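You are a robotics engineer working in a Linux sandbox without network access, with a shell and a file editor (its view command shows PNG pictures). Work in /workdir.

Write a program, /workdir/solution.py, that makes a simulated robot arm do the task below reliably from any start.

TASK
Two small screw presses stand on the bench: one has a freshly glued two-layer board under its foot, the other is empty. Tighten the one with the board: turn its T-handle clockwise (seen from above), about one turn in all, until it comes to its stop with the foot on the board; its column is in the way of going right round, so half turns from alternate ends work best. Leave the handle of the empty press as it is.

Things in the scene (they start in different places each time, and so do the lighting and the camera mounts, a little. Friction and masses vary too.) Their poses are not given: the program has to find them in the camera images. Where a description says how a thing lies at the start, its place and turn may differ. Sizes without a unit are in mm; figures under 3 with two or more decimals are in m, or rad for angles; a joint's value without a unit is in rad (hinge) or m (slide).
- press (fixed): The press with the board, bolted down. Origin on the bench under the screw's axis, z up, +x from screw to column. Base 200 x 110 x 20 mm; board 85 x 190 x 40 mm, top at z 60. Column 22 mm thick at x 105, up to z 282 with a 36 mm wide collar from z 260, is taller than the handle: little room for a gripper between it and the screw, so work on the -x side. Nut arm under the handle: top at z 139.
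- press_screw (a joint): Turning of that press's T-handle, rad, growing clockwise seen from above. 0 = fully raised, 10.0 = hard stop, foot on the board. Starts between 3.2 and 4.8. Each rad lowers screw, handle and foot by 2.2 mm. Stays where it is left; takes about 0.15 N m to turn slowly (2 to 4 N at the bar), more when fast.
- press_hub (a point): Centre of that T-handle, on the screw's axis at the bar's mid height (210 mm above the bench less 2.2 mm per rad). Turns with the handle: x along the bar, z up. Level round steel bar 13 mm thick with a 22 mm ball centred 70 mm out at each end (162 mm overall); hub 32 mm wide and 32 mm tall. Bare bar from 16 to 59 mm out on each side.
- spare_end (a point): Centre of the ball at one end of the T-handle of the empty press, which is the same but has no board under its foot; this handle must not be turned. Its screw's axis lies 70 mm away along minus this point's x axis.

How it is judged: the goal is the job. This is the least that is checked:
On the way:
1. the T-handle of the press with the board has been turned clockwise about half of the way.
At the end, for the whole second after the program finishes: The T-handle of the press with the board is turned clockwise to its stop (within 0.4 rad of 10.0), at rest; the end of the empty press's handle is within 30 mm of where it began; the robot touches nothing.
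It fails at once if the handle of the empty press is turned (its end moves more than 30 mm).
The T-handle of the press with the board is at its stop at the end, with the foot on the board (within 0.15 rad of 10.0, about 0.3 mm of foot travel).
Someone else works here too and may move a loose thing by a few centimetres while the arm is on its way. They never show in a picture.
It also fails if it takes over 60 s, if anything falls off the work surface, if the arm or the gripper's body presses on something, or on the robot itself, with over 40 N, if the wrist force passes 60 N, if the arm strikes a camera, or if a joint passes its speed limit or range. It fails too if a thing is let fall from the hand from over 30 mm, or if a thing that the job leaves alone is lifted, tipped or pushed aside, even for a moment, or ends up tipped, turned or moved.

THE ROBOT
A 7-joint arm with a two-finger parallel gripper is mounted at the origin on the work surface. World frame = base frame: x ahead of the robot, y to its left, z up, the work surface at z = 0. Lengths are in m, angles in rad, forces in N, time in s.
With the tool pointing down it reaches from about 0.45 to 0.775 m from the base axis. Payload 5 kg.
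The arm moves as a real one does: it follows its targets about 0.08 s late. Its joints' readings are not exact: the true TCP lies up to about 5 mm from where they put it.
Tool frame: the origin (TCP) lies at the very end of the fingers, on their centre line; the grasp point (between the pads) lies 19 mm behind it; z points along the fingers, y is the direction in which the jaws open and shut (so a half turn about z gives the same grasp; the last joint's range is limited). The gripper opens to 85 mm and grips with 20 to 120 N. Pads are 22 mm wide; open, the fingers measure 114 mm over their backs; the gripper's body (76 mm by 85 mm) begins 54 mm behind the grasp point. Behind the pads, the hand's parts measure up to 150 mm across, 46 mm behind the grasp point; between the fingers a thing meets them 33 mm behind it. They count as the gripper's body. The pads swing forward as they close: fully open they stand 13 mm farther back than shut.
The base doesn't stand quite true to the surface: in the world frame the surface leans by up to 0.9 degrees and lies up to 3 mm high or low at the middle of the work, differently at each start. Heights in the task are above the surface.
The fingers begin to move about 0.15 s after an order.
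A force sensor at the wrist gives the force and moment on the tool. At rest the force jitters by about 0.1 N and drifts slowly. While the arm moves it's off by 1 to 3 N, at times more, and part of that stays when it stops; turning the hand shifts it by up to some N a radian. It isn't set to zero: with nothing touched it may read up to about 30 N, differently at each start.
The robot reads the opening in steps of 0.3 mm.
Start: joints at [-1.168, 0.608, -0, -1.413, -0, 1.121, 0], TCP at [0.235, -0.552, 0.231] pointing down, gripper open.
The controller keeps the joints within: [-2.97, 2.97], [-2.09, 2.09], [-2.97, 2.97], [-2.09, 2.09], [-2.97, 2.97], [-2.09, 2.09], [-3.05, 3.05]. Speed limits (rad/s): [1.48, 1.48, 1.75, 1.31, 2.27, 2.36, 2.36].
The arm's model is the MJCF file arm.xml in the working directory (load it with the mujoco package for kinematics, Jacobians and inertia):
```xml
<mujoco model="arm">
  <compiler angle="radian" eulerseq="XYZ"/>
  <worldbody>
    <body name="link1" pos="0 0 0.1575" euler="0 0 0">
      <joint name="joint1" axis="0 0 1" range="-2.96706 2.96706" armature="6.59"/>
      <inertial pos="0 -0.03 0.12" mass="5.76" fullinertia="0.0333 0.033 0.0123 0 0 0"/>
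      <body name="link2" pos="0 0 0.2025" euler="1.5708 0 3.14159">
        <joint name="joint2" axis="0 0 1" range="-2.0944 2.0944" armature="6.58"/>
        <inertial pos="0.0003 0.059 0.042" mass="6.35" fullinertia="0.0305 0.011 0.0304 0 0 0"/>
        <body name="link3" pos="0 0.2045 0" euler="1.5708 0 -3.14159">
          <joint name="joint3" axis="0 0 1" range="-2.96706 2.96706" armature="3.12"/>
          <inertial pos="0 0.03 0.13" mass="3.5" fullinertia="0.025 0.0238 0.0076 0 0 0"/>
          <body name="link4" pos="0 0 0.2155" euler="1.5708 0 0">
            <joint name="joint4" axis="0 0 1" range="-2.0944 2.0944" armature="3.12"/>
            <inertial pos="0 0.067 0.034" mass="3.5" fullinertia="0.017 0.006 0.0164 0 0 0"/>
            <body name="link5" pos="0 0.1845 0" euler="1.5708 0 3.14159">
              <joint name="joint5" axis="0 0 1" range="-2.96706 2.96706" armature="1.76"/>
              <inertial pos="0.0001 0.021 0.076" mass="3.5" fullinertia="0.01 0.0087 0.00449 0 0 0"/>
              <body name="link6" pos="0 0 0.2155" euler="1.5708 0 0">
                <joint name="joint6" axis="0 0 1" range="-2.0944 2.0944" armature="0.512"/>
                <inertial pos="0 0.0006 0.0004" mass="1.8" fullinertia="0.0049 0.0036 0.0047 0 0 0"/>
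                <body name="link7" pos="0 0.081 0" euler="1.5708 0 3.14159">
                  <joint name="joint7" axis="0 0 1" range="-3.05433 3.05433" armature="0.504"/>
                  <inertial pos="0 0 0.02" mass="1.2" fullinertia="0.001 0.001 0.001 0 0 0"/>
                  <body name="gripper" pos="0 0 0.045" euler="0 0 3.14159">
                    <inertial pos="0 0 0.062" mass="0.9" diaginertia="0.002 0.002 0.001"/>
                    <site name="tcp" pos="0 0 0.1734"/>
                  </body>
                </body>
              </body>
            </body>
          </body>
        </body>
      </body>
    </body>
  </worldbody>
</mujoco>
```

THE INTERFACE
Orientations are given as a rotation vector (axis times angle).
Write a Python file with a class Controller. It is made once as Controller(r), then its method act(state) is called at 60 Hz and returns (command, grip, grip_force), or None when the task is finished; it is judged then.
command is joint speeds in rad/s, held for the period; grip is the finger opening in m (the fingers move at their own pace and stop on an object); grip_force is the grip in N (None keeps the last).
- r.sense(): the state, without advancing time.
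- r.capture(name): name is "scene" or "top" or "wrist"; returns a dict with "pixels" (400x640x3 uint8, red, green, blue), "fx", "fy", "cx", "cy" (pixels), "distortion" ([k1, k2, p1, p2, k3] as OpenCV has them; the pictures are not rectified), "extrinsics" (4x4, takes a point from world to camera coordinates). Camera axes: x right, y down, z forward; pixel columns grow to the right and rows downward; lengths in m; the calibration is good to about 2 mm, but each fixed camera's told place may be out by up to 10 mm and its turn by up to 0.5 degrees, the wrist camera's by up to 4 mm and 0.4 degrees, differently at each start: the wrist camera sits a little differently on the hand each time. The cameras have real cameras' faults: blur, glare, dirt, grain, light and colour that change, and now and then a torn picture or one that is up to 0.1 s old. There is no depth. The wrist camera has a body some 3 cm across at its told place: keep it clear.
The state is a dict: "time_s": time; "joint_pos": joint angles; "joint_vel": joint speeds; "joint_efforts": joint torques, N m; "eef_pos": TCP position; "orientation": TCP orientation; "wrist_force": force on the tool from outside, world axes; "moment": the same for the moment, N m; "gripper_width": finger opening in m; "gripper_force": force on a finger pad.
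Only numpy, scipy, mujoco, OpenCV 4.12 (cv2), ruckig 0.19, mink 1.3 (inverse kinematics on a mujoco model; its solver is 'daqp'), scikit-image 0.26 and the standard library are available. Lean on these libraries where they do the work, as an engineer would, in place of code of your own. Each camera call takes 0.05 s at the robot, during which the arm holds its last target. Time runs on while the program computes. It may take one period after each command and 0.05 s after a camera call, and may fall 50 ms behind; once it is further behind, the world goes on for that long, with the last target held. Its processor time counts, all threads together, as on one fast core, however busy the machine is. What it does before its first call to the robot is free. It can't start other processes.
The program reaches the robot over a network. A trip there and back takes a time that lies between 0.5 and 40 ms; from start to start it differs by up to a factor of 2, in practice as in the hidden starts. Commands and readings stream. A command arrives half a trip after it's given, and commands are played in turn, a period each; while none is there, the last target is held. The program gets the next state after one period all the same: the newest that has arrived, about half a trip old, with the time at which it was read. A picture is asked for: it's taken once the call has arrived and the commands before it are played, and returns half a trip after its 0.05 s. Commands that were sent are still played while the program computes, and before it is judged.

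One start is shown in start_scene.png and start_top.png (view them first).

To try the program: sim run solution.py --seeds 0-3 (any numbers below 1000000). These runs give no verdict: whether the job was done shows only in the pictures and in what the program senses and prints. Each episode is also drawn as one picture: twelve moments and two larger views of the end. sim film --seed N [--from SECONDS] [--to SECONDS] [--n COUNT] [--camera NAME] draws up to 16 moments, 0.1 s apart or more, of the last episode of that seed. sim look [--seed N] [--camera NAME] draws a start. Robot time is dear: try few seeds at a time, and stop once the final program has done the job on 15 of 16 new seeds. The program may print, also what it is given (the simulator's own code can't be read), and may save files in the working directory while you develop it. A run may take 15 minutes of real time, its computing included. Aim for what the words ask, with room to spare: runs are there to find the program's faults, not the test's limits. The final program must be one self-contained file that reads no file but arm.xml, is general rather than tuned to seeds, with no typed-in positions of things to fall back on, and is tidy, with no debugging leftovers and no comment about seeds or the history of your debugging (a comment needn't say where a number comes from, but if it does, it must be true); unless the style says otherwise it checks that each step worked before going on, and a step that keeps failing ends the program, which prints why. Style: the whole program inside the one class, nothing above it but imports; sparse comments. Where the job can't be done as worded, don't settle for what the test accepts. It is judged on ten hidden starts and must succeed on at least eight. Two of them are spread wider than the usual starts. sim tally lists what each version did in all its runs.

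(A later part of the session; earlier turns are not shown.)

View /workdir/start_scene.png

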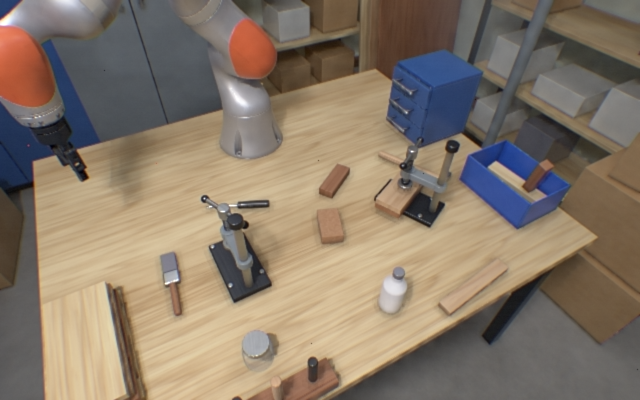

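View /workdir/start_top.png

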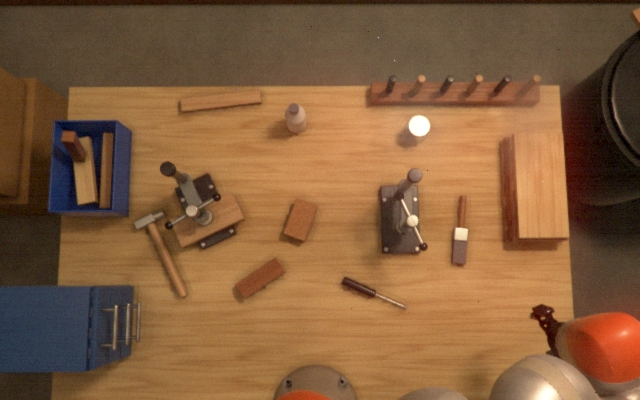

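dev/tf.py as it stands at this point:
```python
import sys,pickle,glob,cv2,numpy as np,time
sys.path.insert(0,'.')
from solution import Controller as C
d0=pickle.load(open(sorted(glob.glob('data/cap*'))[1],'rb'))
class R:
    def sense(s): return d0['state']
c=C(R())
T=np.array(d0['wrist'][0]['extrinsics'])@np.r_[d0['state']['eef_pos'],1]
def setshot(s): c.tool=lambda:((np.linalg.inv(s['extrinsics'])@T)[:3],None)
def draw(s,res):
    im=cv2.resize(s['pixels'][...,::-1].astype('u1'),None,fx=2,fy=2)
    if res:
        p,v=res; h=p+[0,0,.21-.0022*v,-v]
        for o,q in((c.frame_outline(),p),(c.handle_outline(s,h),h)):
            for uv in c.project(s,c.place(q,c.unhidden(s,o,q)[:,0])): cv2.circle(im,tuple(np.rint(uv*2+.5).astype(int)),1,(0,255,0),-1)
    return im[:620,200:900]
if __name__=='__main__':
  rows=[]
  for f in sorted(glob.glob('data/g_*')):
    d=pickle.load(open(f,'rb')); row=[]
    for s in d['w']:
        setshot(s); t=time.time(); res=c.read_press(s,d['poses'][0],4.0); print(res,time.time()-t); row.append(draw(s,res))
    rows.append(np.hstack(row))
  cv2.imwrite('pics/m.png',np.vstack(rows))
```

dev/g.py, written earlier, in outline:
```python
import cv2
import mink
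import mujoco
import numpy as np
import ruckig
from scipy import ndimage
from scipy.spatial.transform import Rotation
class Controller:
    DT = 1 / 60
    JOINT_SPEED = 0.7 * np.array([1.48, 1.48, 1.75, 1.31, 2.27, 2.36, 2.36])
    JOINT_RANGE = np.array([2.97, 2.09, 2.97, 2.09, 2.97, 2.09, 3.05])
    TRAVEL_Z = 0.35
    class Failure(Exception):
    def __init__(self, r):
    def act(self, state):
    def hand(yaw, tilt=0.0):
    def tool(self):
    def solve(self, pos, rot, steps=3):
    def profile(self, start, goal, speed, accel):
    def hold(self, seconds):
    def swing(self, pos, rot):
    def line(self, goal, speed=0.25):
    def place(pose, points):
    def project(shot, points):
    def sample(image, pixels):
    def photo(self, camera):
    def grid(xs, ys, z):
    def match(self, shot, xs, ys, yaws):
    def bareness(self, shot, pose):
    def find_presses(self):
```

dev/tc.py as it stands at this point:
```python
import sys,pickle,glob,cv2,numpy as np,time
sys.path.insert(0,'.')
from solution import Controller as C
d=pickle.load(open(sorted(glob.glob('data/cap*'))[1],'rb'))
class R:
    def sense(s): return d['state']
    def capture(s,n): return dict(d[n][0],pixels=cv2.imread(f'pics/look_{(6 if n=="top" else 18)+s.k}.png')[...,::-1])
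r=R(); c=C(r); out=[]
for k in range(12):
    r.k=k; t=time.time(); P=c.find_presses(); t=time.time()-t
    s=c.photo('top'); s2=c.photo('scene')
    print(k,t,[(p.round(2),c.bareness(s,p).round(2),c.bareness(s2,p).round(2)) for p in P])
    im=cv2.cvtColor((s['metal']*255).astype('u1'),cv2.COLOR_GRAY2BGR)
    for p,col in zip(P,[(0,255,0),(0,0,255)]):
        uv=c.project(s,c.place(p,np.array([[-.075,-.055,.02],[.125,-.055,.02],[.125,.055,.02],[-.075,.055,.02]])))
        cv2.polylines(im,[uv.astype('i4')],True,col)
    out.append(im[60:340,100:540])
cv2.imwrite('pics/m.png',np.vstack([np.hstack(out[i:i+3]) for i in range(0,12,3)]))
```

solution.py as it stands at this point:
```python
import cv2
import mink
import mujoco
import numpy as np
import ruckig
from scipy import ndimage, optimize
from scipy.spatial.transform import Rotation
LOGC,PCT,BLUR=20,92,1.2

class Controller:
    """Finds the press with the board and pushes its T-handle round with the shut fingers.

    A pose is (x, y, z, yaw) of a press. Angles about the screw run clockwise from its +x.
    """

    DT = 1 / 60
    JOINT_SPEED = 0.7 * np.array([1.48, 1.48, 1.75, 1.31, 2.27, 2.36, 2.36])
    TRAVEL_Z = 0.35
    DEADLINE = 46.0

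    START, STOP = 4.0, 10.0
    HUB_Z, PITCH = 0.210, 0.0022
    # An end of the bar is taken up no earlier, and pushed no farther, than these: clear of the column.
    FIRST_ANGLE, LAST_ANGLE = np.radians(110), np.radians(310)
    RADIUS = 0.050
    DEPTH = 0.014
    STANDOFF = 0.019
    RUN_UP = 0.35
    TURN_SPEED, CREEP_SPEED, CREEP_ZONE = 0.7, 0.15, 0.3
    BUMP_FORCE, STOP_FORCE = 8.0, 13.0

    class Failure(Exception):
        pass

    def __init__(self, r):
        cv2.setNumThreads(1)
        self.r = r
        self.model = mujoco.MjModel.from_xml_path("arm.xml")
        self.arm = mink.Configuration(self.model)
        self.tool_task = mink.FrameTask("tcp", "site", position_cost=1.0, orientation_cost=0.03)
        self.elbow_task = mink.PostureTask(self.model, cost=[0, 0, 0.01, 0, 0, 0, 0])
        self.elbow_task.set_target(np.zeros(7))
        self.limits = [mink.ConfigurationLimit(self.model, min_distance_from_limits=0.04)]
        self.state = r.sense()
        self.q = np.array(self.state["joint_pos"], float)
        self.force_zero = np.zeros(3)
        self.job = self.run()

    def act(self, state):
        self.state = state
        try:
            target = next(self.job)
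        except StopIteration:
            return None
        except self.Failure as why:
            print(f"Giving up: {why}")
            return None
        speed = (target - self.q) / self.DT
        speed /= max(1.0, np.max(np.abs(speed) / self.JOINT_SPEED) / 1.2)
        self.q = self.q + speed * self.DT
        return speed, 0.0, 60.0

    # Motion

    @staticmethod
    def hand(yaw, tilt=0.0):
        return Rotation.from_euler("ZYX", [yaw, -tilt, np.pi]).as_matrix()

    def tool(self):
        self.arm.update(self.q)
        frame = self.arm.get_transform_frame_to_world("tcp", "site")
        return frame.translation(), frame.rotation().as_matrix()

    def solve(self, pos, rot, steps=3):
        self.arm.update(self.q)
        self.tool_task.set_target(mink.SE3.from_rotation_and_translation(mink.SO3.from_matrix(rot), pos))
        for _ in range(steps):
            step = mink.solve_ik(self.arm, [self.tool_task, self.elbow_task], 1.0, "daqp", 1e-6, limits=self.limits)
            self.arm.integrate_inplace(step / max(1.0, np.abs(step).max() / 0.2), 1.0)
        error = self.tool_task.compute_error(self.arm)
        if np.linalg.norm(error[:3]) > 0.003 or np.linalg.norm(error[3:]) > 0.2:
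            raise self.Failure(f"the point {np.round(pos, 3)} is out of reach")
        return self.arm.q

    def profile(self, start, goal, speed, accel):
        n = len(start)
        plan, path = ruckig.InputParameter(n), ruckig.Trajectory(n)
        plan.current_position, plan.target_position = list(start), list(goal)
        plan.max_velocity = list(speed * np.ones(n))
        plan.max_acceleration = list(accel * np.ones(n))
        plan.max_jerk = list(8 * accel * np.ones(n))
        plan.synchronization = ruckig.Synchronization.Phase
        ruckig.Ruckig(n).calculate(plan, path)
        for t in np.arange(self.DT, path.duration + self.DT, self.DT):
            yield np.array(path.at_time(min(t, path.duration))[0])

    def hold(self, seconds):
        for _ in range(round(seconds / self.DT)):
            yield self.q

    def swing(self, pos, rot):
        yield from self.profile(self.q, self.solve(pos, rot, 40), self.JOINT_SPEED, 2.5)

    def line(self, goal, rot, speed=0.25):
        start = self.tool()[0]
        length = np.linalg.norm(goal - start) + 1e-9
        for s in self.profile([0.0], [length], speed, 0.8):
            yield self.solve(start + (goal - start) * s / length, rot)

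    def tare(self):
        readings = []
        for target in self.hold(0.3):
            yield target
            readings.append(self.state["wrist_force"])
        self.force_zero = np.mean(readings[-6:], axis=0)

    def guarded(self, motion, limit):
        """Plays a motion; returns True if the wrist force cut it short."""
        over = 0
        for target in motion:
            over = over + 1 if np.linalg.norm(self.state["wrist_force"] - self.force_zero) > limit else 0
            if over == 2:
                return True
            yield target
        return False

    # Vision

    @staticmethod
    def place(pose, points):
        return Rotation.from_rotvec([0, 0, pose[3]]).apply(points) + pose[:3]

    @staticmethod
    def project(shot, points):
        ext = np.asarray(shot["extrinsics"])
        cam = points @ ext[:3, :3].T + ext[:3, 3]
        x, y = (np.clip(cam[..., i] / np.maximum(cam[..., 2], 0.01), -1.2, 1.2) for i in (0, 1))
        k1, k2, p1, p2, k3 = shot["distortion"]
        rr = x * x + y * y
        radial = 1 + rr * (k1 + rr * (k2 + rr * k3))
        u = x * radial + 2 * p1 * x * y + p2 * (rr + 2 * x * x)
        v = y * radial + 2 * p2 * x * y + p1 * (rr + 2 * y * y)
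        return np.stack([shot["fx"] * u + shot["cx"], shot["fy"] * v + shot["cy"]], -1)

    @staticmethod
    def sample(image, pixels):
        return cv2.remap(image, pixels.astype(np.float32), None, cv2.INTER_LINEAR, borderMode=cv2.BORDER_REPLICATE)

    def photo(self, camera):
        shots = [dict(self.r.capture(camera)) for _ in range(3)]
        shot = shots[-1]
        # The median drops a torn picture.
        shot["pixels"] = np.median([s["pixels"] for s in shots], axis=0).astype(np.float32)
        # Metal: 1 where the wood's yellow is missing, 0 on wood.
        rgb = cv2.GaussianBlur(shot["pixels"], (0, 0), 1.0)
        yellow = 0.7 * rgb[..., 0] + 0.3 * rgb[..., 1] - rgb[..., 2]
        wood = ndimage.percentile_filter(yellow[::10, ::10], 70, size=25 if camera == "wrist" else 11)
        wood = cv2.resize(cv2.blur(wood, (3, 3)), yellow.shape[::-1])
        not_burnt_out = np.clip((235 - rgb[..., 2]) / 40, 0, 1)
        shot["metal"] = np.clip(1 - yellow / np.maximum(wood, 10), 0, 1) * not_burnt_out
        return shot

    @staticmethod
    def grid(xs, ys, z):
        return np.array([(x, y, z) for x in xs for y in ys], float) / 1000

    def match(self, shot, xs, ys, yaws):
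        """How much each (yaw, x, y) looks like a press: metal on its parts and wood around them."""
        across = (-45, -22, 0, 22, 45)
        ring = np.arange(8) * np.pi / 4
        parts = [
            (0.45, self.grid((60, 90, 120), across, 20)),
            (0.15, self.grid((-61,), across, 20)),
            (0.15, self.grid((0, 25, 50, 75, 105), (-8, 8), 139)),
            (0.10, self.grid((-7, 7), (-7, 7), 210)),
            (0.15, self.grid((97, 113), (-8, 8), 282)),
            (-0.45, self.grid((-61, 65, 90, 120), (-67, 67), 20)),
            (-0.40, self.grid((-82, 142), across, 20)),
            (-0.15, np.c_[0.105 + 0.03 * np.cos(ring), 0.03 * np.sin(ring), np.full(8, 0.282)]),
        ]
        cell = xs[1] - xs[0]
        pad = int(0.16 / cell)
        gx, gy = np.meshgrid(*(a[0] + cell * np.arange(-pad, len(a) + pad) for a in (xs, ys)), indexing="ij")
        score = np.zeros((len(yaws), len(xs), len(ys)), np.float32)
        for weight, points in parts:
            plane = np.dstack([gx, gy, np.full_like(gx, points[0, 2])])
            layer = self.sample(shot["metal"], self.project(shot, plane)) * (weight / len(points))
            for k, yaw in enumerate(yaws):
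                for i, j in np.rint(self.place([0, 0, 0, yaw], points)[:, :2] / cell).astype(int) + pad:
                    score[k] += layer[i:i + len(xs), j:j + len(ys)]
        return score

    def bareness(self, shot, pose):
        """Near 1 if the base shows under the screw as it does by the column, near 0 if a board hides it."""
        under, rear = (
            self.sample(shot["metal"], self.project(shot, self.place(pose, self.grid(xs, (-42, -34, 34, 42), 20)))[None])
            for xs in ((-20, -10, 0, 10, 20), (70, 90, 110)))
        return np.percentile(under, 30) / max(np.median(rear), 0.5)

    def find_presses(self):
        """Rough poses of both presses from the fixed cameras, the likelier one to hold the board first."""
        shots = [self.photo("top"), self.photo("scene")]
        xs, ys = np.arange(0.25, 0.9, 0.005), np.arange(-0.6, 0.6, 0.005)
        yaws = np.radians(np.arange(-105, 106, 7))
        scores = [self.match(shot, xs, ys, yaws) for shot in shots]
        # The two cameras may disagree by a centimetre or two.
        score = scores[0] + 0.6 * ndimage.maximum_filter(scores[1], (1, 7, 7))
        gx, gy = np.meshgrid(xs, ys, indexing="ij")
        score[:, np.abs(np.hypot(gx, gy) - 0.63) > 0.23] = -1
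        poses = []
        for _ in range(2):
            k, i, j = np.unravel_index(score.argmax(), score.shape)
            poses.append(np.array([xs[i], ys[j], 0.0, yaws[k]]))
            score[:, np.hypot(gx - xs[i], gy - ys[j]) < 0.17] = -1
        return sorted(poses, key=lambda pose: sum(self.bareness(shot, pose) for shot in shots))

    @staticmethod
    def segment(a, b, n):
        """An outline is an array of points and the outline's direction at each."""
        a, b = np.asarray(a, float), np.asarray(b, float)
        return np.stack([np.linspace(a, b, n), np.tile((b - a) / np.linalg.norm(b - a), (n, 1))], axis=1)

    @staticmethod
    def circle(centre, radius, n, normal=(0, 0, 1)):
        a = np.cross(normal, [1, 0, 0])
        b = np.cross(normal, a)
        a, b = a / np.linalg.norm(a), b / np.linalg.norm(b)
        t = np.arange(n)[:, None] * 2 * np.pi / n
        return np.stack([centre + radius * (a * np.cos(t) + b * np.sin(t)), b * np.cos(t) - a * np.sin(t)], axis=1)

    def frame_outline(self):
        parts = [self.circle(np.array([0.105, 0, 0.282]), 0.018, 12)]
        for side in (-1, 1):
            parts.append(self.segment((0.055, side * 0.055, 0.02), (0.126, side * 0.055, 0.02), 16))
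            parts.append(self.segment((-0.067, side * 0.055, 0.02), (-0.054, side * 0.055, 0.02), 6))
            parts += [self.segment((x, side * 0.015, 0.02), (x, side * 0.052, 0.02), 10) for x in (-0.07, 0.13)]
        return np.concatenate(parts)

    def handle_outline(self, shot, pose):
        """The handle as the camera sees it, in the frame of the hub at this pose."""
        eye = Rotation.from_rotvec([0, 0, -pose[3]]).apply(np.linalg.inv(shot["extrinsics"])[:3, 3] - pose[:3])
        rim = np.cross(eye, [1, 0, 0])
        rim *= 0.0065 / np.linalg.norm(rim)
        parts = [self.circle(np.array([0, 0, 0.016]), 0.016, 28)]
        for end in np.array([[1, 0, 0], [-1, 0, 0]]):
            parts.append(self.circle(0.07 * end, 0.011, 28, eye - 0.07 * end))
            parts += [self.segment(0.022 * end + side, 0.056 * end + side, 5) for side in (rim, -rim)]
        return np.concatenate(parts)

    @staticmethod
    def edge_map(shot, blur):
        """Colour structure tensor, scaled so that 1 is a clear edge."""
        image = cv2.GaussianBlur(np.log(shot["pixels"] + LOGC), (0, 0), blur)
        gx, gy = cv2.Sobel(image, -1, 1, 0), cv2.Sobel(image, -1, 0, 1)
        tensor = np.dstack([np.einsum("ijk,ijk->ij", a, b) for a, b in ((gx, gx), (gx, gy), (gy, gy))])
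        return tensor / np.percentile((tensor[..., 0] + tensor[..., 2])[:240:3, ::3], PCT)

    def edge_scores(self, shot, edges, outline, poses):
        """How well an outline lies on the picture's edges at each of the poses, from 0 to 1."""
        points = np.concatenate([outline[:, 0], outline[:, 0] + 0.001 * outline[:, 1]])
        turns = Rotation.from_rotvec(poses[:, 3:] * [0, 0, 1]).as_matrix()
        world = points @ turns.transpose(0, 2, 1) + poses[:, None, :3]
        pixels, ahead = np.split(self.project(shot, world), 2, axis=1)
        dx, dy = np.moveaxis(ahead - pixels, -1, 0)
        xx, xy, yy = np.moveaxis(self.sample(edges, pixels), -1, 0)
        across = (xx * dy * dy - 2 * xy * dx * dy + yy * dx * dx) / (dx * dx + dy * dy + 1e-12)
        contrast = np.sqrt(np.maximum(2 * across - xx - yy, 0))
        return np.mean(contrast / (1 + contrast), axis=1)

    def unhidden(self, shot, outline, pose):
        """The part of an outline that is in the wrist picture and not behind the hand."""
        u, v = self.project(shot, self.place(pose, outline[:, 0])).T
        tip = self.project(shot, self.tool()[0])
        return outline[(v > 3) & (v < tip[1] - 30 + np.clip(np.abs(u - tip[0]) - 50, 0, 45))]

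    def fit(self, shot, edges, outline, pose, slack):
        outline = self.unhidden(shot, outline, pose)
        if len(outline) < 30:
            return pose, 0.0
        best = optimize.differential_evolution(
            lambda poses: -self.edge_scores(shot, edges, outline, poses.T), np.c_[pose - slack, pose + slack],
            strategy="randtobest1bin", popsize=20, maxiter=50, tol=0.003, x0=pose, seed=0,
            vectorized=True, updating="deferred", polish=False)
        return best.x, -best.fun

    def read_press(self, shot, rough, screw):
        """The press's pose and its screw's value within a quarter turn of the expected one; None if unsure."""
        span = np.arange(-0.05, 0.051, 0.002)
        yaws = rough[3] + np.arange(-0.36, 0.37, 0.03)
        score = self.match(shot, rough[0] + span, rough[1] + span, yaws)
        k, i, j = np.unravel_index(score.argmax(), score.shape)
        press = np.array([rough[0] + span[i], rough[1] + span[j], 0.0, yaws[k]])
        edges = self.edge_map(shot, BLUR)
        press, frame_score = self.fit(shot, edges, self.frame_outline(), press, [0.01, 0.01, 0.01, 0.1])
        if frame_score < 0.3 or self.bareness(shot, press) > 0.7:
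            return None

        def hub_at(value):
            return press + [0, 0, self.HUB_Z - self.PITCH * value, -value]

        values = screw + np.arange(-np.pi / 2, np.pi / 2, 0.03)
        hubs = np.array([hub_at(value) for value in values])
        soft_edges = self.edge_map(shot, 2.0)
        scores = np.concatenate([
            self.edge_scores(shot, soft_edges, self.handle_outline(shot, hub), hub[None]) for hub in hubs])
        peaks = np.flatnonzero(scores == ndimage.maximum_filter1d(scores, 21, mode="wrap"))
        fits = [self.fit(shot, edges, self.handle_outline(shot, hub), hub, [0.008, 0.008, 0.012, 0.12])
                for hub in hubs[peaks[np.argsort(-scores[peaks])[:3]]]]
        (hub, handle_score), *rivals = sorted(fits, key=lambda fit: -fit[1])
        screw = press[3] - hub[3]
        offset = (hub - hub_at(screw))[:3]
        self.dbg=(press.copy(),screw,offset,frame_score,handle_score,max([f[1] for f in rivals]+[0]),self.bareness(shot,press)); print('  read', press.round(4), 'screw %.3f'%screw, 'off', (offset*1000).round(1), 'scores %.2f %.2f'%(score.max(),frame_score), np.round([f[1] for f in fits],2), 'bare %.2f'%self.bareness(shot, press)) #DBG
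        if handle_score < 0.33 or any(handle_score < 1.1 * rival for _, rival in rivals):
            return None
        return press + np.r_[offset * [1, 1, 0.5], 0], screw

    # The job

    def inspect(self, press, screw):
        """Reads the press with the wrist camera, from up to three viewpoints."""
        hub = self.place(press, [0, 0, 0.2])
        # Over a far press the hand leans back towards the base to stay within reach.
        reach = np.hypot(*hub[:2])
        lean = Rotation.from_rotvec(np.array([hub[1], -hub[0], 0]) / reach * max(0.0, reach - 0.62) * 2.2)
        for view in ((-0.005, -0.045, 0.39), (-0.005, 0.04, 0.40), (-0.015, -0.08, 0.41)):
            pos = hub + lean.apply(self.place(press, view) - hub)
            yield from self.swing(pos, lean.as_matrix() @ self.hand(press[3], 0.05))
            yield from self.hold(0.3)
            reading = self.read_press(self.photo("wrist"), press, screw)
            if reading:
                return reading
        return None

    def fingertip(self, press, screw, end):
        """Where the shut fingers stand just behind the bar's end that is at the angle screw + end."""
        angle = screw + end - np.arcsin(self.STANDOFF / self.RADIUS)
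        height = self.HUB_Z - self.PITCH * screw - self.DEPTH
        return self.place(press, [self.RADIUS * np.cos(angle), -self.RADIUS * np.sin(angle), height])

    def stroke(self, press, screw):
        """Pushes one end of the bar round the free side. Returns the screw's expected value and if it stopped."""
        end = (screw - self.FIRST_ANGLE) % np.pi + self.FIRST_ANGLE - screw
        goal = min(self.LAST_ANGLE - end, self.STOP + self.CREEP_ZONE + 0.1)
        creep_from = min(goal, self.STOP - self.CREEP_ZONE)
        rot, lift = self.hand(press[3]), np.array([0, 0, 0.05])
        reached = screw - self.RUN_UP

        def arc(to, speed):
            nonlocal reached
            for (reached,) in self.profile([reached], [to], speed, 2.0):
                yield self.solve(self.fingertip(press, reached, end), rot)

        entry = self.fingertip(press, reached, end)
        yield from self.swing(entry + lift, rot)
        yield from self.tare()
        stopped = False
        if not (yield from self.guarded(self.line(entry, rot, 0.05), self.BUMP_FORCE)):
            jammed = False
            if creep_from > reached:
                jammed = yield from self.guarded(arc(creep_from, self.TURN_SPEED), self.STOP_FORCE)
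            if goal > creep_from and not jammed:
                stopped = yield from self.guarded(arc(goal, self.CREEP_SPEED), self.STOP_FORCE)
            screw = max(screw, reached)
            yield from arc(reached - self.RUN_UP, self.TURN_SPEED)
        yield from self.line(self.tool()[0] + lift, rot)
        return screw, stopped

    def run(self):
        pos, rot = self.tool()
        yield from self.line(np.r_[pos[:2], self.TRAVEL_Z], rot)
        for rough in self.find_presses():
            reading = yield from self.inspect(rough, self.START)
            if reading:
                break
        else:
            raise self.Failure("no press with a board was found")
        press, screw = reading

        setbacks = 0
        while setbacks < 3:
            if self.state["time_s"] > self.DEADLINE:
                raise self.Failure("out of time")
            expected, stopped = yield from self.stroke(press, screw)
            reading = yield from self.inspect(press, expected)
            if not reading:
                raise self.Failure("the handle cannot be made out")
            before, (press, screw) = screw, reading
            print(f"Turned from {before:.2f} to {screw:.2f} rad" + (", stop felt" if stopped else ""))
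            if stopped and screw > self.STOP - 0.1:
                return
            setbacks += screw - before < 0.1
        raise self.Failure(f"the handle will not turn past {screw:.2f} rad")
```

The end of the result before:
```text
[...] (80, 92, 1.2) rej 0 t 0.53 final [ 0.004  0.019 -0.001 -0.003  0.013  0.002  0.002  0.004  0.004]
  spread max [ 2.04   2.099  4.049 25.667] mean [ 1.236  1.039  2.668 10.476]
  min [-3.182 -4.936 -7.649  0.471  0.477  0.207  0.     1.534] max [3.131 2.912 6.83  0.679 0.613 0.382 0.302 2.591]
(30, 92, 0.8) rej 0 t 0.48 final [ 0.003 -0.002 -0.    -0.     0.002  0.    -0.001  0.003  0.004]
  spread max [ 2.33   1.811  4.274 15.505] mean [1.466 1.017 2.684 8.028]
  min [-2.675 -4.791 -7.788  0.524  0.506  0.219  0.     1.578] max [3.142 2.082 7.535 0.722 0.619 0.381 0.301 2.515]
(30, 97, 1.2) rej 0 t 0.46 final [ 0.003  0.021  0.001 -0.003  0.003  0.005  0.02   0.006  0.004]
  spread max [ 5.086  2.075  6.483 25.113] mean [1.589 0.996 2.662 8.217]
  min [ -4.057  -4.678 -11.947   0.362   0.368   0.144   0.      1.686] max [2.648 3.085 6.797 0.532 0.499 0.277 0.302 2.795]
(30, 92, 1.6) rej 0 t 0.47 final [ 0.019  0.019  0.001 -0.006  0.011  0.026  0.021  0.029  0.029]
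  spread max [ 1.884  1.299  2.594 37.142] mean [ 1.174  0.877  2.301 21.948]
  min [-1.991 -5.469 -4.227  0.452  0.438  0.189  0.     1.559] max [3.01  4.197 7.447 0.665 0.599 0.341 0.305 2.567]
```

```bash
cd /workdir; python - <<'E'
s=open('solution.py').read()
s=s.replace("LOGC,PCT,BLUR=20,92,1.2","\n").replace("Rotation\n\n\n\n","Rotation\n\n\n").replace("LOGC","30").replace("PCT","92").replace("BLUR","0.8")
s=''.join(l for l in s.splitlines(True) if '#DBG' not in l)
s=s.replace("frame_score < 0.3 ","frame_score < 0.35 ").replace("handle_score < 0.33","handle_score < 0.35")
open('solution.py','w').write(s)
E
head -14 solution.py
cat > dev/ts.py <<'E'
import sys; sys.path.insert(0,'dev')
from tf import *
np.set_printoptions(precision=3,suppress=True,linewidth=200)
rng=np.random.default_rng(0)
runs=[pickle.load(open(f,'rb'))[1] for f in sorted(glob.glob('data/r_*'))]
yy,xx=np.mgrid[:400,:640]
def glare(p): return p+(255-p)*0.75*np.exp(-((xx-rng.uniform(200,400))**2+(yy-rng.uniform(50,220))**2)/2/90**2)[...,None]
V={'blur':lambda p:cv2.GaussianBlur(p,(0,0),2.0),'dark':lambda p:p*.3+rng.normal(0,5,p.shape),'bright':lambda p:p*1.6,'glare':glare,'blue':lambda p:p*[.85,1,1.25],'warm':lambda p:p*[1.15,1,.7]}
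for name,f in V.items():
    rej=0;E=[]
    for R_ in runs:
        for s,rough,v,res in (R_[0],R_[-1]):
            def rd(px):
                c.r.capture=lambda n:dict(s,pixels=np.clip(px(s['pixels'].astype('f4')),0,255).astype('u1'))
                setshot(s); return c.read_press(c.photo('wrist'),rough,v)
            a=rd(lambda p:p); b=rd(f)
            if b is None: rej+=1
            else: E.append(np.r_[b[0]-a[0],b[1]-a[1]])
    print(name,'rej',rej,'of',2*len(runs),'max err',np.abs(E).max(0))
E
cat > dev/tk.py <<'E'
import sys; sys.path.insert(0,'dev')
from tf import *
import io,contextlib
from scipy.spatial.transform import Rotation as Ro
np.set_printoptions(precision=3,suppress=True,linewidth=200)
for rad in (.42,.46,.62,.72,.78):
  for az,yaw in ((.45,-.8),(-.5,1.0),(.3,.3),(-.6,-.9)):
    c=C(R()); p=np.array([rad*np.cos(az),rad*np.sin(az),0,yaw]); cnt=[0]
    c.find_presses=lambda:[p]; c.photo=lambda n:None
    def rp(s,r,v):
        cnt[0]+=1
        return None if cnt[0]<3 else (p,min(v,10))
    c.read_press=rp; Q=[];t=0; g=c.guarded
    def gd(m,l,g=g):
        yield from g(m,l); return c.state['time_s']>30
    c.guarded=gd; cl=[];tilt=0;o=io.StringIO()
    with contextlib.redirect_stdout(o):
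      while True:
        out=c.act(dict(d0['state'],time_s=t)); t+=1/60
        if out is None: break
        Q.append(np.r_[c.q,out[0]]); pos,rot=c.tool(); col=c.place(p,[.105,0,0]); 
        def dist(P): return np.hypot(np.maximum(np.hypot(*(P-col)[:,:2].T)-.018,0),np.maximum(P[:,2]-.282,0)).min()
        box=np.array([(x,y,z) for x in(-.0425,.0425) for y in np.linspace(-.075,.075,9) for z in(-.065,-.09,-.12,-.17)])
        cl.append((dist(pos+box@rot.T),dist((pos+rot@[.0656,-.016,-.1416])[None])-.015))
        if pos[2]<.21: tilt=max(tilt,np.arccos(-rot[2,2]))
    Q=np.array(Q); print(rad,az,yaw,'t %.1f'%t,'q4 %.2f..%.2f q7 %.2f'%(Q[:,3].min(),Q[:,3].max(),abs(Q[:,6]).max()),'v %.2f'%(abs(Q[:,7:])/c.JOINT_SPEED*.7).max(),'clear',np.min(cl,0),'tilt %.2f'%tilt,o.getvalue().splitlines()[-1])
E
export OMP_NUM_THREADS=1; python dev/ts.py > /tmp/a 2>&1 & python dev/tk.py; wait; cat /tmp/a
```

```text
import cv2
import mink
import mujoco
import numpy as np
import ruckig
from scipy import ndimage, optimize
from scipy.spatial.transform import Rotation


class Controller:
    """Finds the press with the board and pushes its T-handle round with the shut fingers.

    A pose is (x, y, z, yaw) of a press. Angles about the screw run clockwise from its +x.
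    """
0.42 0.45 -0.8 t 37.3 q4 -2.05..-1.25 q7 1.37 v 0.70 clear [0.03  0.022] tilt 0.13 Turned from 8.55 to 10.00 rad, stop felt
0.42 -0.5 1.0 t 37.2 q4 -2.05..-1.25 q7 1.62 v 0.70 clear [0.028 0.035] tilt 0.13 Turned from 8.55 to 10.00 rad, stop felt
0.42 0.3 0.3 t 36.8 q4 -2.05..-1.25 q7 0.20 v 0.70 clear [0.03  0.035] tilt 0.13 Turned from 8.55 to 10.00 rad, stop felt
0.42 -0.6 -0.9 t 36.1 q4 -2.05..-1.25 q7 0.42 v 0.70 clear [0.03  0.035] tilt 0.13 Turned from 8.55 to 10.00 rad, stop felt
0.46 0.45 -0.8 t 37.3 q4 -2.05..-1.25 q7 1.36 v 0.70 clear [0.03  0.035] tilt 0.00 Turned from 8.55 to 10.00 rad, stop felt
0.46 -0.5 1.0 t 37.4 q4 -2.05..-1.25 q7 1.61 v 0.70 clear [0.03  0.035] tilt 0.00 Turned from 8.55 to 10.00 rad, stop felt
0.46 0.3 0.3 t 36.8 q4 -2.05..-1.25 q7 0.19 v 0.70 clear [0.03  0.035] tilt 0.00 Turned from 8.55 to 10.00 rad, stop felt
0.46 -0.6 -0.9 t 35.9 q4 -2.05..-1.25 q7 0.41 v 0.69 clear [0.03  0.035] tilt 0.00 Turned from 8.55 to 10.00 rad, stop felt
0.62 0.45 -0.8 t 37.2 q4 -1.56..-0.92 q7 1.33 v 0.70 clear [0.03  0.035] tilt 0.00 Turned from 8.55 to 10.00 rad, stop felt
0.62 -0.5 1.0 t 46.3 q4 -1.56..-0.62 q7 1.58 v 0.70 clear [0.03  0.035] tilt 0.00 Giving up: the handle will not turn past 9.70 rad
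0.62 0.3 0.3 t 36.3 q4 -1.57..-1.14 q7 0.14 v 0.70 clear [0.03  0.035] tilt 0.00 Turned from 8.55 to 10.00 rad, stop felt
0.62 -0.6 -0.9 t 35.3 q4 -1.57..-1.09 q7 0.38 v 0.66 clear [0.03  0.035] tilt 0.00 Turned from 8.55 to 10.00 rad, stop felt
0.72 0.45 -0.8 t 46.6 q4 -1.45..-0.57 q7 1.32 v 0.70 clear [0.03  0.035] tilt 0.00 Giving up: the handle will not turn past 9.70 rad
0.72 -0.5 1.0 t 36.7 q4 -1.41..-0.55 q7 1.57 v 0.70 clear [0.03  0.035] tilt 0.00 Turned from 8.55 to 10.00 rad, stop felt
0.72 0.3 0.3 t 36.8 q4 -1.41..-0.85 q7 0.15 v 0.70 clear [0.03  0.035] tilt 0.00 Turned from 8.55 to 10.00 rad, stop felt
0.72 -0.6 -0.9 t 36.1 q4 -1.41..-0.77 q7 0.38 v 0.69 clear [0.03  0.035] tilt 0.00 Turned from 8.55 to 10.00 rad, stop felt
0.78 0.45 -0.8 t 10.5 q4 -1.51..0.01 q7 1.33 v 0.84 clear [0.071 0.068] tilt 0.01 Giving up: the point [0.716 0.387 0.186] is out of reach
0.78 -0.5 1.0 t 13.8 q4 -1.41..-0.52 q7 1.57 v 0.70 clear [0.03  0.051] tilt 0.00 Giving up: the point [ 0.728 -0.399  0.235] is out of reach
0.78 0.3 0.3 t 47.4 q4 -1.41..-0.37 q7 0.16 v 0.70 clear [0.03  0.035] tilt 0.00 Giving up: the handle will not turn past 9.70 rad
0.78 -0.6 -0.9 t 47.0 q4 -1.41..-0.10 q7 0.39 v 0.70 clear [0.03  0.035] tilt 0.00 Giving up: the handle will not turn past 9.70 rad
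blur rej 1 of 14 max err [0.003 0.001 0.006 0.058 0.061]
Traceback (most recent call last):
  File "/workdir/dev/ts.py", line 18, in <module>
    else: E.append(np.r_[b[0]-a[0],b[1]-a[1]])
                              ~^^^
TypeError: 'NoneType' object is not subscriptable
/workdir/dev/tk.py:25: RuntimeWarning: invalid value encountered in arccos
  if pos[2]<.21: tilt=max(tilt,np.arccos(-rot[2,2]))
```

```bash
cd /workdir; cat > dev/td.py <<'E'
import sys; sys.path.insert(0,'dev')
from tf import *
np.set_printoptions(precision=3,suppress=True,linewidth=200)
runs=[pickle.load(open(f,'rb'))[1] for f in sorted(glob.glob('data/r_*'))]
of=c.fit; log=[]
def fit(*a):
    r=of(*a); log.append((a[3],r)); return r
c.fit=fit; out=[]
for k,R_ in enumerate(runs):
    for s,rough,v,res in R_:
        c.r.capture=lambda n:s; setshot(s); log.clear(); sh=c.photo('wrist'); a=c.read_press(sh,rough,v)
        if a is None: print(k,res,log,c.bareness(sh,log[0][1][0])); out.append(np.hstack([s['pixels'][...,::-1],cv2.cvtColor((sh['metal']*255).astype('u1'),8)]))
cv2.imwrite('pics/m.png',np.vstack(out))
E
python dev/td.py
```

View /workdir/pics/m.png

```text
0 (array([ 0.592,  0.199,  0.005, -0.386]), np.float64(9.96087599580766)) [(array([ 0.64 ,  0.166,  0.   , -0.217]), (array([ 0.647,  0.172,  0.003, -0.304]), np.float64(0.24616071931119082)))] 1.8844223
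```

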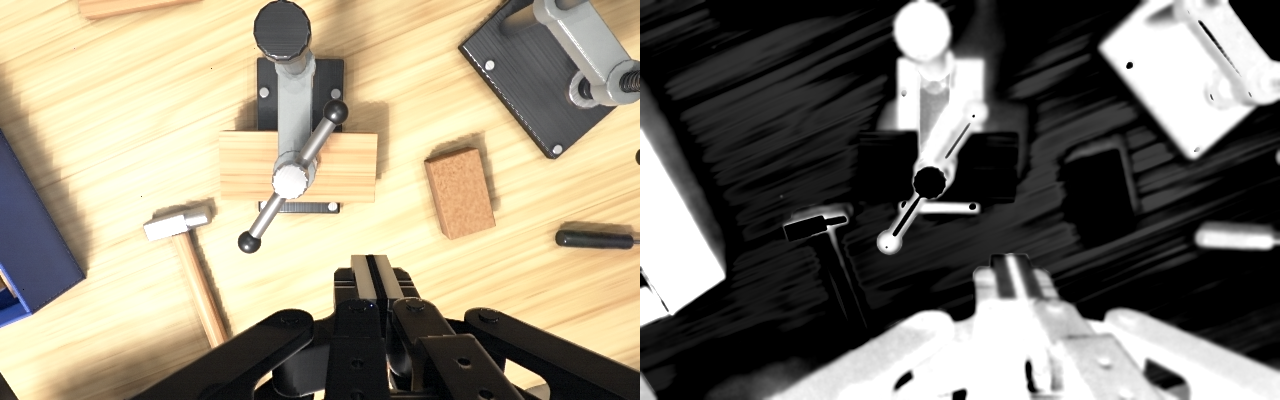

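```bash
cd /workdir; python - <<'E'
s=open('solution.py').read()
def between(a,b,new):
    global s
    i=s.index(a); j=s.index(b,i); s=s[:i]+new+s[j:]
s=s.replace("(235 - rgb[..., 2]) / 40","(245 - rgb[..., 2]) / 30")
s=s.replace("def match(self, shot, xs, ys, yaws):","def match(self, shot, xs, ys, yaws, board=False):")
s=s.replace("        cell = xs[1] - xs[0]\n","        if board:\n            parts.append((-0.3, self.grid((-30, 0, 30), (-75, -45, 45, 75), 60)))\n        cell = xs[1] - xs[0]\n")
between("    def find_presses","    @staticmethod\n    def segment",'''    @staticmethod
    def best_poses(score, xs, ys, yaws, count, apart):
        poses = []
        for _ in range(count):
            k, i, j = np.unravel_index(score.argmax(), score.shape)
            poses.append(np.array([xs[i], ys[j], 0.0, yaws[k]]))
            score = np.where(np.hypot(xs[:, None] - xs[i], ys - ys[j]) < apart, -1, score)
        return poses

    def find_presses(self):
        """Rough poses of both presses from the fixed cameras, the likelier one to hold the board first."""
        shots = [self.photo("top"), self.photo("scene")]
        xs, ys = np.arange(0.25, 0.9, 0.005), np.arange(-0.6, 0.6, 0.005)
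        yaws = np.radians(np.arange(-105, 106, 7))
        top, scene = (self.match(shot, xs, ys, yaws) for shot in shots)
        # The two cameras may disagree by a centimetre or two.
        score = top + 0.6 * ndimage.maximum_filter(scene, (1, 7, 7))
        reach = np.hypot(xs[:, None], ys)
        score[:, (reach < 0.40) | (reach > 0.86)] = -1
        poses = self.best_poses(score, xs, ys, yaws, 2, 0.17)
        return sorted(poses, key=lambda pose: sum(self.bareness(shot, pose) for shot in shots))

''')
between("        span = np.arange(-0.05","        if frame_score <",'''        xs, ys = rough[:2, None] + np.arange(-0.05, 0.051, 0.002)
        yaws = rough[3] + np.arange(-0.36, 0.37, 0.03)
        guesses = self.best_poses(self.match(shot, xs, ys, yaws, board=True), xs, ys, yaws, 2, 0.02)
        edges = self.edge_map(shot, 0.8)
        fits = [self.fit(shot, edges, self.frame_outline(), guess, [0.01, 0.01, 0.01, 0.1]) for guess in guesses]
        press, frame_score = max(fits, key=lambda fit: fit[1])
''')
open('solution.py','w').write(s)
t=open('dev/ts.py').read().replace("rough,v)\n            a=","rough+rng.uniform(-1,1,4)*[.025,.025,0,.15],v)\n            a=").replace("for name,f in V.items():","for name in sys.argv[1:]:\n    f=V[name]")
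open('dev/ts.py','w').write(t)
E
export OMP_NUM_THREADS=1; for v in "blur dark" "bright glare" "blue warm"; do python dev/ts.py $v & done
python - <<'E'
exec(open('dev/tc.py').read().split("for k in range")[0])
ob=c.best_poses
def bp(score,xs,ys,yaws,n,ap):
    P=ob(score,xs,ys,yaws,3,ap); print([(round(float(score[np.abs(yaws-p[3]).argmin(),np.abs(xs-p[0]).argmin(),np.abs(ys-p[1]).argmin()]),2)) for p in P],P[2].round(2)); return P[:2]
c.best_poses=bp
for k in range(12): r.k=k; c.find_presses()
E
wait
```

```text
[0.98, 0.6, 0.55] [0.63 0.53 0.   1.83]
[0.96, 0.9, 0.53] [0.67 0.54 0.   1.34]
[0.9, 0.75, 0.53] [0.26 0.58 0.   0.49]
[0.81, 0.72, 0.56] [0.26 0.55 0.   0.24]
[0.8, 0.72, 0.57] [0.25 0.54 0.   0.37]
[1.07, 0.97, 0.56] [0.63 0.52 0.   1.83]
[0.77, 0.72, 0.54] [0.28 0.58 0.   1.1 ]
[0.77, 0.77, 0.54] [0.26 0.56 0.   0.37]
[0.83, 0.66, 0.6] [0.25 0.59 0.   0.12]
[0.93, 0.81, 0.56] [0.62 0.51 0.   1.83]
[0.9, 0.73, 0.54] [0.59 0.58 0.   1.34]
[0.97, 0.77, 0.57] [0.26 0.53 0.   0.61]
blue rej 2 of 14 max err [0.001 0.    0.002 0.003 0.007]
warm rej 0 of 14 max err [0.002 0.001 0.004 0.035 0.035]
bright rej 0 of 14 max err [0.002 0.001 0.003 0.004 0.005]
glare rej 4 of 14 max err [0.005 0.001 0.005 0.01  0.027]
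blur rej 0 of 14 max err [0.007 0.001 0.008 0.058 0.062]
dark rej 0 of 14 max err [0.002 0.001 0.002 0.035 0.033]
```

```bash
cd /workdir; python - <<'E'
s=open('solution.py').read()
def between(a,b,new):
    global s
    i=s.index(a); j=s.index(b,i); s=s[:i]+new+s[j:]
between("        # Metal: 1","        return shot\n",'''        # Metal: 1 where the wood's yellow is missing; 0 on wood, on blue things and where burnt out.
        red, green, blue = cv2.split(cv2.GaussianBlur(shot["pixels"], (0, 0), 1.0))
        warm = 0.7 * red + 0.3 * green
        balance = np.clip(0.72 * np.median((warm / (blue + 1))[100:240:4, 120:520:4]), 0.6, 1.0)
        yellow = warm - balance * blue
        wood = ndimage.percentile_filter(yellow[::10, ::10], 70, size=25 if camera == "wrist" else 11)
        wood = cv2.resize(cv2.blur(wood, (3, 3)), yellow.shape[::-1])
        grey = np.clip(np.minimum((245 - blue) / 30, 3 + 7 * yellow / (blue + 20)), 0, 1)
        shot["metal"] = np.clip(1 - yellow / np.maximum(wood, 10), 0, 1) * grey
''')
s=s.replace("def match(self, shot, xs, ys, yaws, board=False):","def match(self, shot, xs, ys, yaws):").replace(", board=True","")
s=s.replace("        ]\n        if board:\n            parts.append((-0.3, self.grid((-30, 0, 30), (-75, -45, 45, 75), 60)))\n","            (-0.30, self.grid((-30, 0, 30), (-75, -45, 45, 75), 60)),\n        ]\n")
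s=s.replace("looks like a press: metal on its parts and wood around them.","looks like the press: metal on its parts, wood on the board and around.")
s=s.replace('''"""Rough poses of both presses from the fixed cameras, the likelier one to hold the board first."""''','''"""Rough poses of likely presses from the fixed cameras; those that look empty come last."""''')
s=s.replace("reach > 0.86","reach > 0.80").replace("yaws, 2, 0.17)","yaws, 3, 0.17)").replace("sum(self.bareness(shot, pose) for shot in shots))","self.bareness(shots[0], pose) > self.BARE)").replace("press) > 0.7:","press) > self.BARE:")
s=s.replace("    DEADLINE = 46.0\n","    DEADLINE = 46.0\n    BARE = 0.7\n")
open('solution.py','w').write(s)
E
export OMP_NUM_THREADS=1; for v in "blur dark" "bright glare" "blue warm"; do python dev/ts.py $v & done
cat > dev/tc2.py <<'E'
exec(open('dev/tc.py').read().split("for k in range")[0])
ob=c.best_poses
def bp(score,xs,ys,yaws,n,ap):
    P=ob(score,xs,ys,yaws,3,ap); s=c.photo('top'); print([(round(float(score[np.abs(yaws-p[3]).argmin(),np.abs(xs-p[0]).argmin(),np.abs(ys-p[1]).argmin()]),2),round(float(c.bareness(s,p)),2)) for p in P],end=' '); return P
c.best_poses=bp
for k in range(12): r.k=k; print(c.find_presses()[0].round(2))
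for f in sorted(glob.glob('data/cap*')):
    d=pickle.load(open(f,'rb')); r.capture=lambda n:d[n][0]; print(c.find_presses()[0].round(2))
E
python dev/tc2.py; wait
```

```text
[(0.7, 0.95), (0.47, 0.2), (0.44, 0.01)] [ 0.59  0.21  0.   -0.37]
[(0.82, 0.0), (0.6, 0.86), (0.4, 0.17)] [ 0.58 -0.18  0.    0.86]
[(0.68, 0.95), (0.63, 0.31), (0.41, 0.05)] [ 0.5   0.21  0.   -0.12]
[(0.75, 0.0), (0.49, 0.95), (0.38, 0.01)] [ 0.44 -0.17  0.   -0.12]
[(0.61, 0.89), (0.61, 0.02), (0.42, 0.06)] [ 0.66  0.2   0.   -0.12]
[(0.98, 0.01), (0.74, 1.02), (0.48, 0.0)] [ 0.51 -0.2   0.   -0.37]
[(0.67, 0.0), (0.48, 0.96), (0.39, 0.0)] [0.52 0.21 0.   0.37]
[(0.71, 0.0), (0.51, 1.06), (0.37, 0.06)] [ 0.56 -0.23  0.   -0.37]
[(0.57, 0.87), (0.55, 0.0), (0.42, 0.0)] [0.49 0.19 0.   0.  ]
[(0.82, 0.0), (0.54, 1.0), (0.41, 0.0)] [ 0.43 -0.24  0.    0.37]
[(0.67, 0.98), (0.63, 0.02), (0.41, 0.0)] [ 0.53  0.13  0.   -0.61]
[(0.72, 0.77), (0.71, 0.0), (0.47, 0.01)] [ 0.6   0.2   0.   -0.61]
[(0.7, 0.98), (0.56, 0.14), (0.43, 0.01)] [ 0.6   0.2   0.   -0.49]
[(0.82, 0.0), (0.6, 0.86), (0.4, 0.17)] [ 0.58 -0.18  0.    0.86]
blur rej 0 of 14 max err [0.007 0.001 0.008 0.058 0.062]
dark rej 0 of 14 max err [0.002 0.001 0.002 0.035 0.033]
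blue rej 0 of 14 max err [0.001 0.    0.002 0.014 0.011]
warm rej 0 of 14 max err [0.002 0.001 0.004 0.035 0.035]
bright rej 1 of 14 max err [0.002 0.001 0.003 0.017 0.017]
glare rej 4 of 14 max err [0.005 0.001 0.005 0.01  0.027]
```

```bash
cd /workdir; export OMP_NUM_THREADS=1; sed -e 's/if b is None: rej+=1/if b is None: rej+=1; print(name,[round(x[1],2) for x in log[-5:]],bl[-1])/' -e 's/^for name in/of=c.fit;log=[];ob=c.bareness;bl=[]\nc.fit=lambda *a:(log.append(of(*a)),log[-1])[1]\nc.bareness=lambda *a:(bl.append(ob(*a)),bl[-1])[1]\nfor name in/' dev/ts.py > dev/ts2.py; python dev/ts2.py bright glare
cat solution.py dev/wrap.py > dev/run2.py; cat >> dev/run2.py <<'E'
    def find_presses(s):
        P=super().find_presses(); print(np.round(P,2)); return [P[-1],P[0]]
    def fit(s,*a):
        r=super().fit(*a); print('%.2f'%r[1],end=' '); return r
    def bareness(s,*a):
        r=super().bareness(*a); print('bare %.2f'%r); return r
E
sim run dev/run2.py --seeds 0; sim run dev/run2.py --seeds 6
```

```text
bright [np.float64(0.53), np.float64(0.28), np.float64(0.22), np.float64(0.21), np.float64(0.24)] 0.0
bright rej 1 of 14 max err [0.002 0.001 0.003 0.017 0.017]
glare [np.float64(0.53), np.float64(0.28), np.float64(0.22), np.float64(0.18), np.float64(0.22)] 0.0
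glare [np.float64(0.43), np.float64(0.22), np.float64(0.32), np.float64(0.11), np.float64(0.11)] 0.09870498
glare [np.float64(0.38), np.float64(0.28), np.float64(0.35), np.float64(0.19), np.float64(0.16)] 0.19315545
glare [np.float64(0.54), np.float64(0.27), np.float64(0.26), np.float64(0.35), np.float64(0.26)] 0.0
glare rej 4 of 14 max err [0.005 0.001 0.005 0.01  0.027]
seed 0: ran (39.37 s, 1.8 s of it while the program computed)
  peaks (forces smoothed over 0.04 s; joint_speed as a share of its limit): {'wrist_N': 17.46, 'joint_speed': 0.7}
  printed:
    bare 0.95
    bare 0.15
    bare 0.00
    [[ 0.6   0.2   0.   -0.49]
     [ 0.45 -0.39  0.   -1.1 ]
     [ 0.56 -0.14  0.    0.37]]
    0.46 0.58 bare 0.85
    0.41 0.46 bare 0.86
    0.63 0.32 bare 0.78
    0.59 0.40 bare 0.00
    0.57 0.32 0.22 0.53 0.43 bare 0.00
    0.57 0.23 0.23 Turned from 4.69 to 5.31 rad
    0.54 0.24 bare 0.00
    0.58 0.23 0.23 Turned from 5.31 to 8.44 rad
    0.55 0.24 bare 0.00
    0.52 0.29 0.22 Turned from 8.44 to 10.00 rad, stop felt
    data/r_1799217958488.pkl
seed 0 drawn, picture: /workdir/pics/film_14_0.png
1 run
seed 6: ran (40.48 s, 1.77 s of it while the program computed)
  peaks (forces smoothed over 0.04 s; joint_speed as a share of its limit): {'wrist_N': 17.15, 'joint_speed': 0.7}
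  printed:
    bare 0.00
    bare 0.93
    bare 0.00
    [[ 0.52  0.19  0.    0.37]
     [ 0.57  0.48  0.    1.34]
     [ 0.56 -0.16  0.   -0.12]]
    0.43 0.56 bare 1.00
    0.64 0.53 bare 1.00
    0.60 0.44 bare 1.00
    0.58 0.29 bare 0.00
    0.54 0.24 0.22 0.58 0.41 bare 0.01
    0.54 0.32 0.27 Turned from 3.40 to 5.40 rad
    0.59 0.35 bare 0.00
    0.54 0.30 0.25 Turned from 5.40 to 8.51 rad
    0.56 0.41 bare 0.00
    0.52 0.30 0.23 Turned from 8.51 to 10.00 rad, stop felt
    data/r_1799218042178.pkl
seed 6 drawn, picture: /workdir/pics/film_15_6.png
1 run
```

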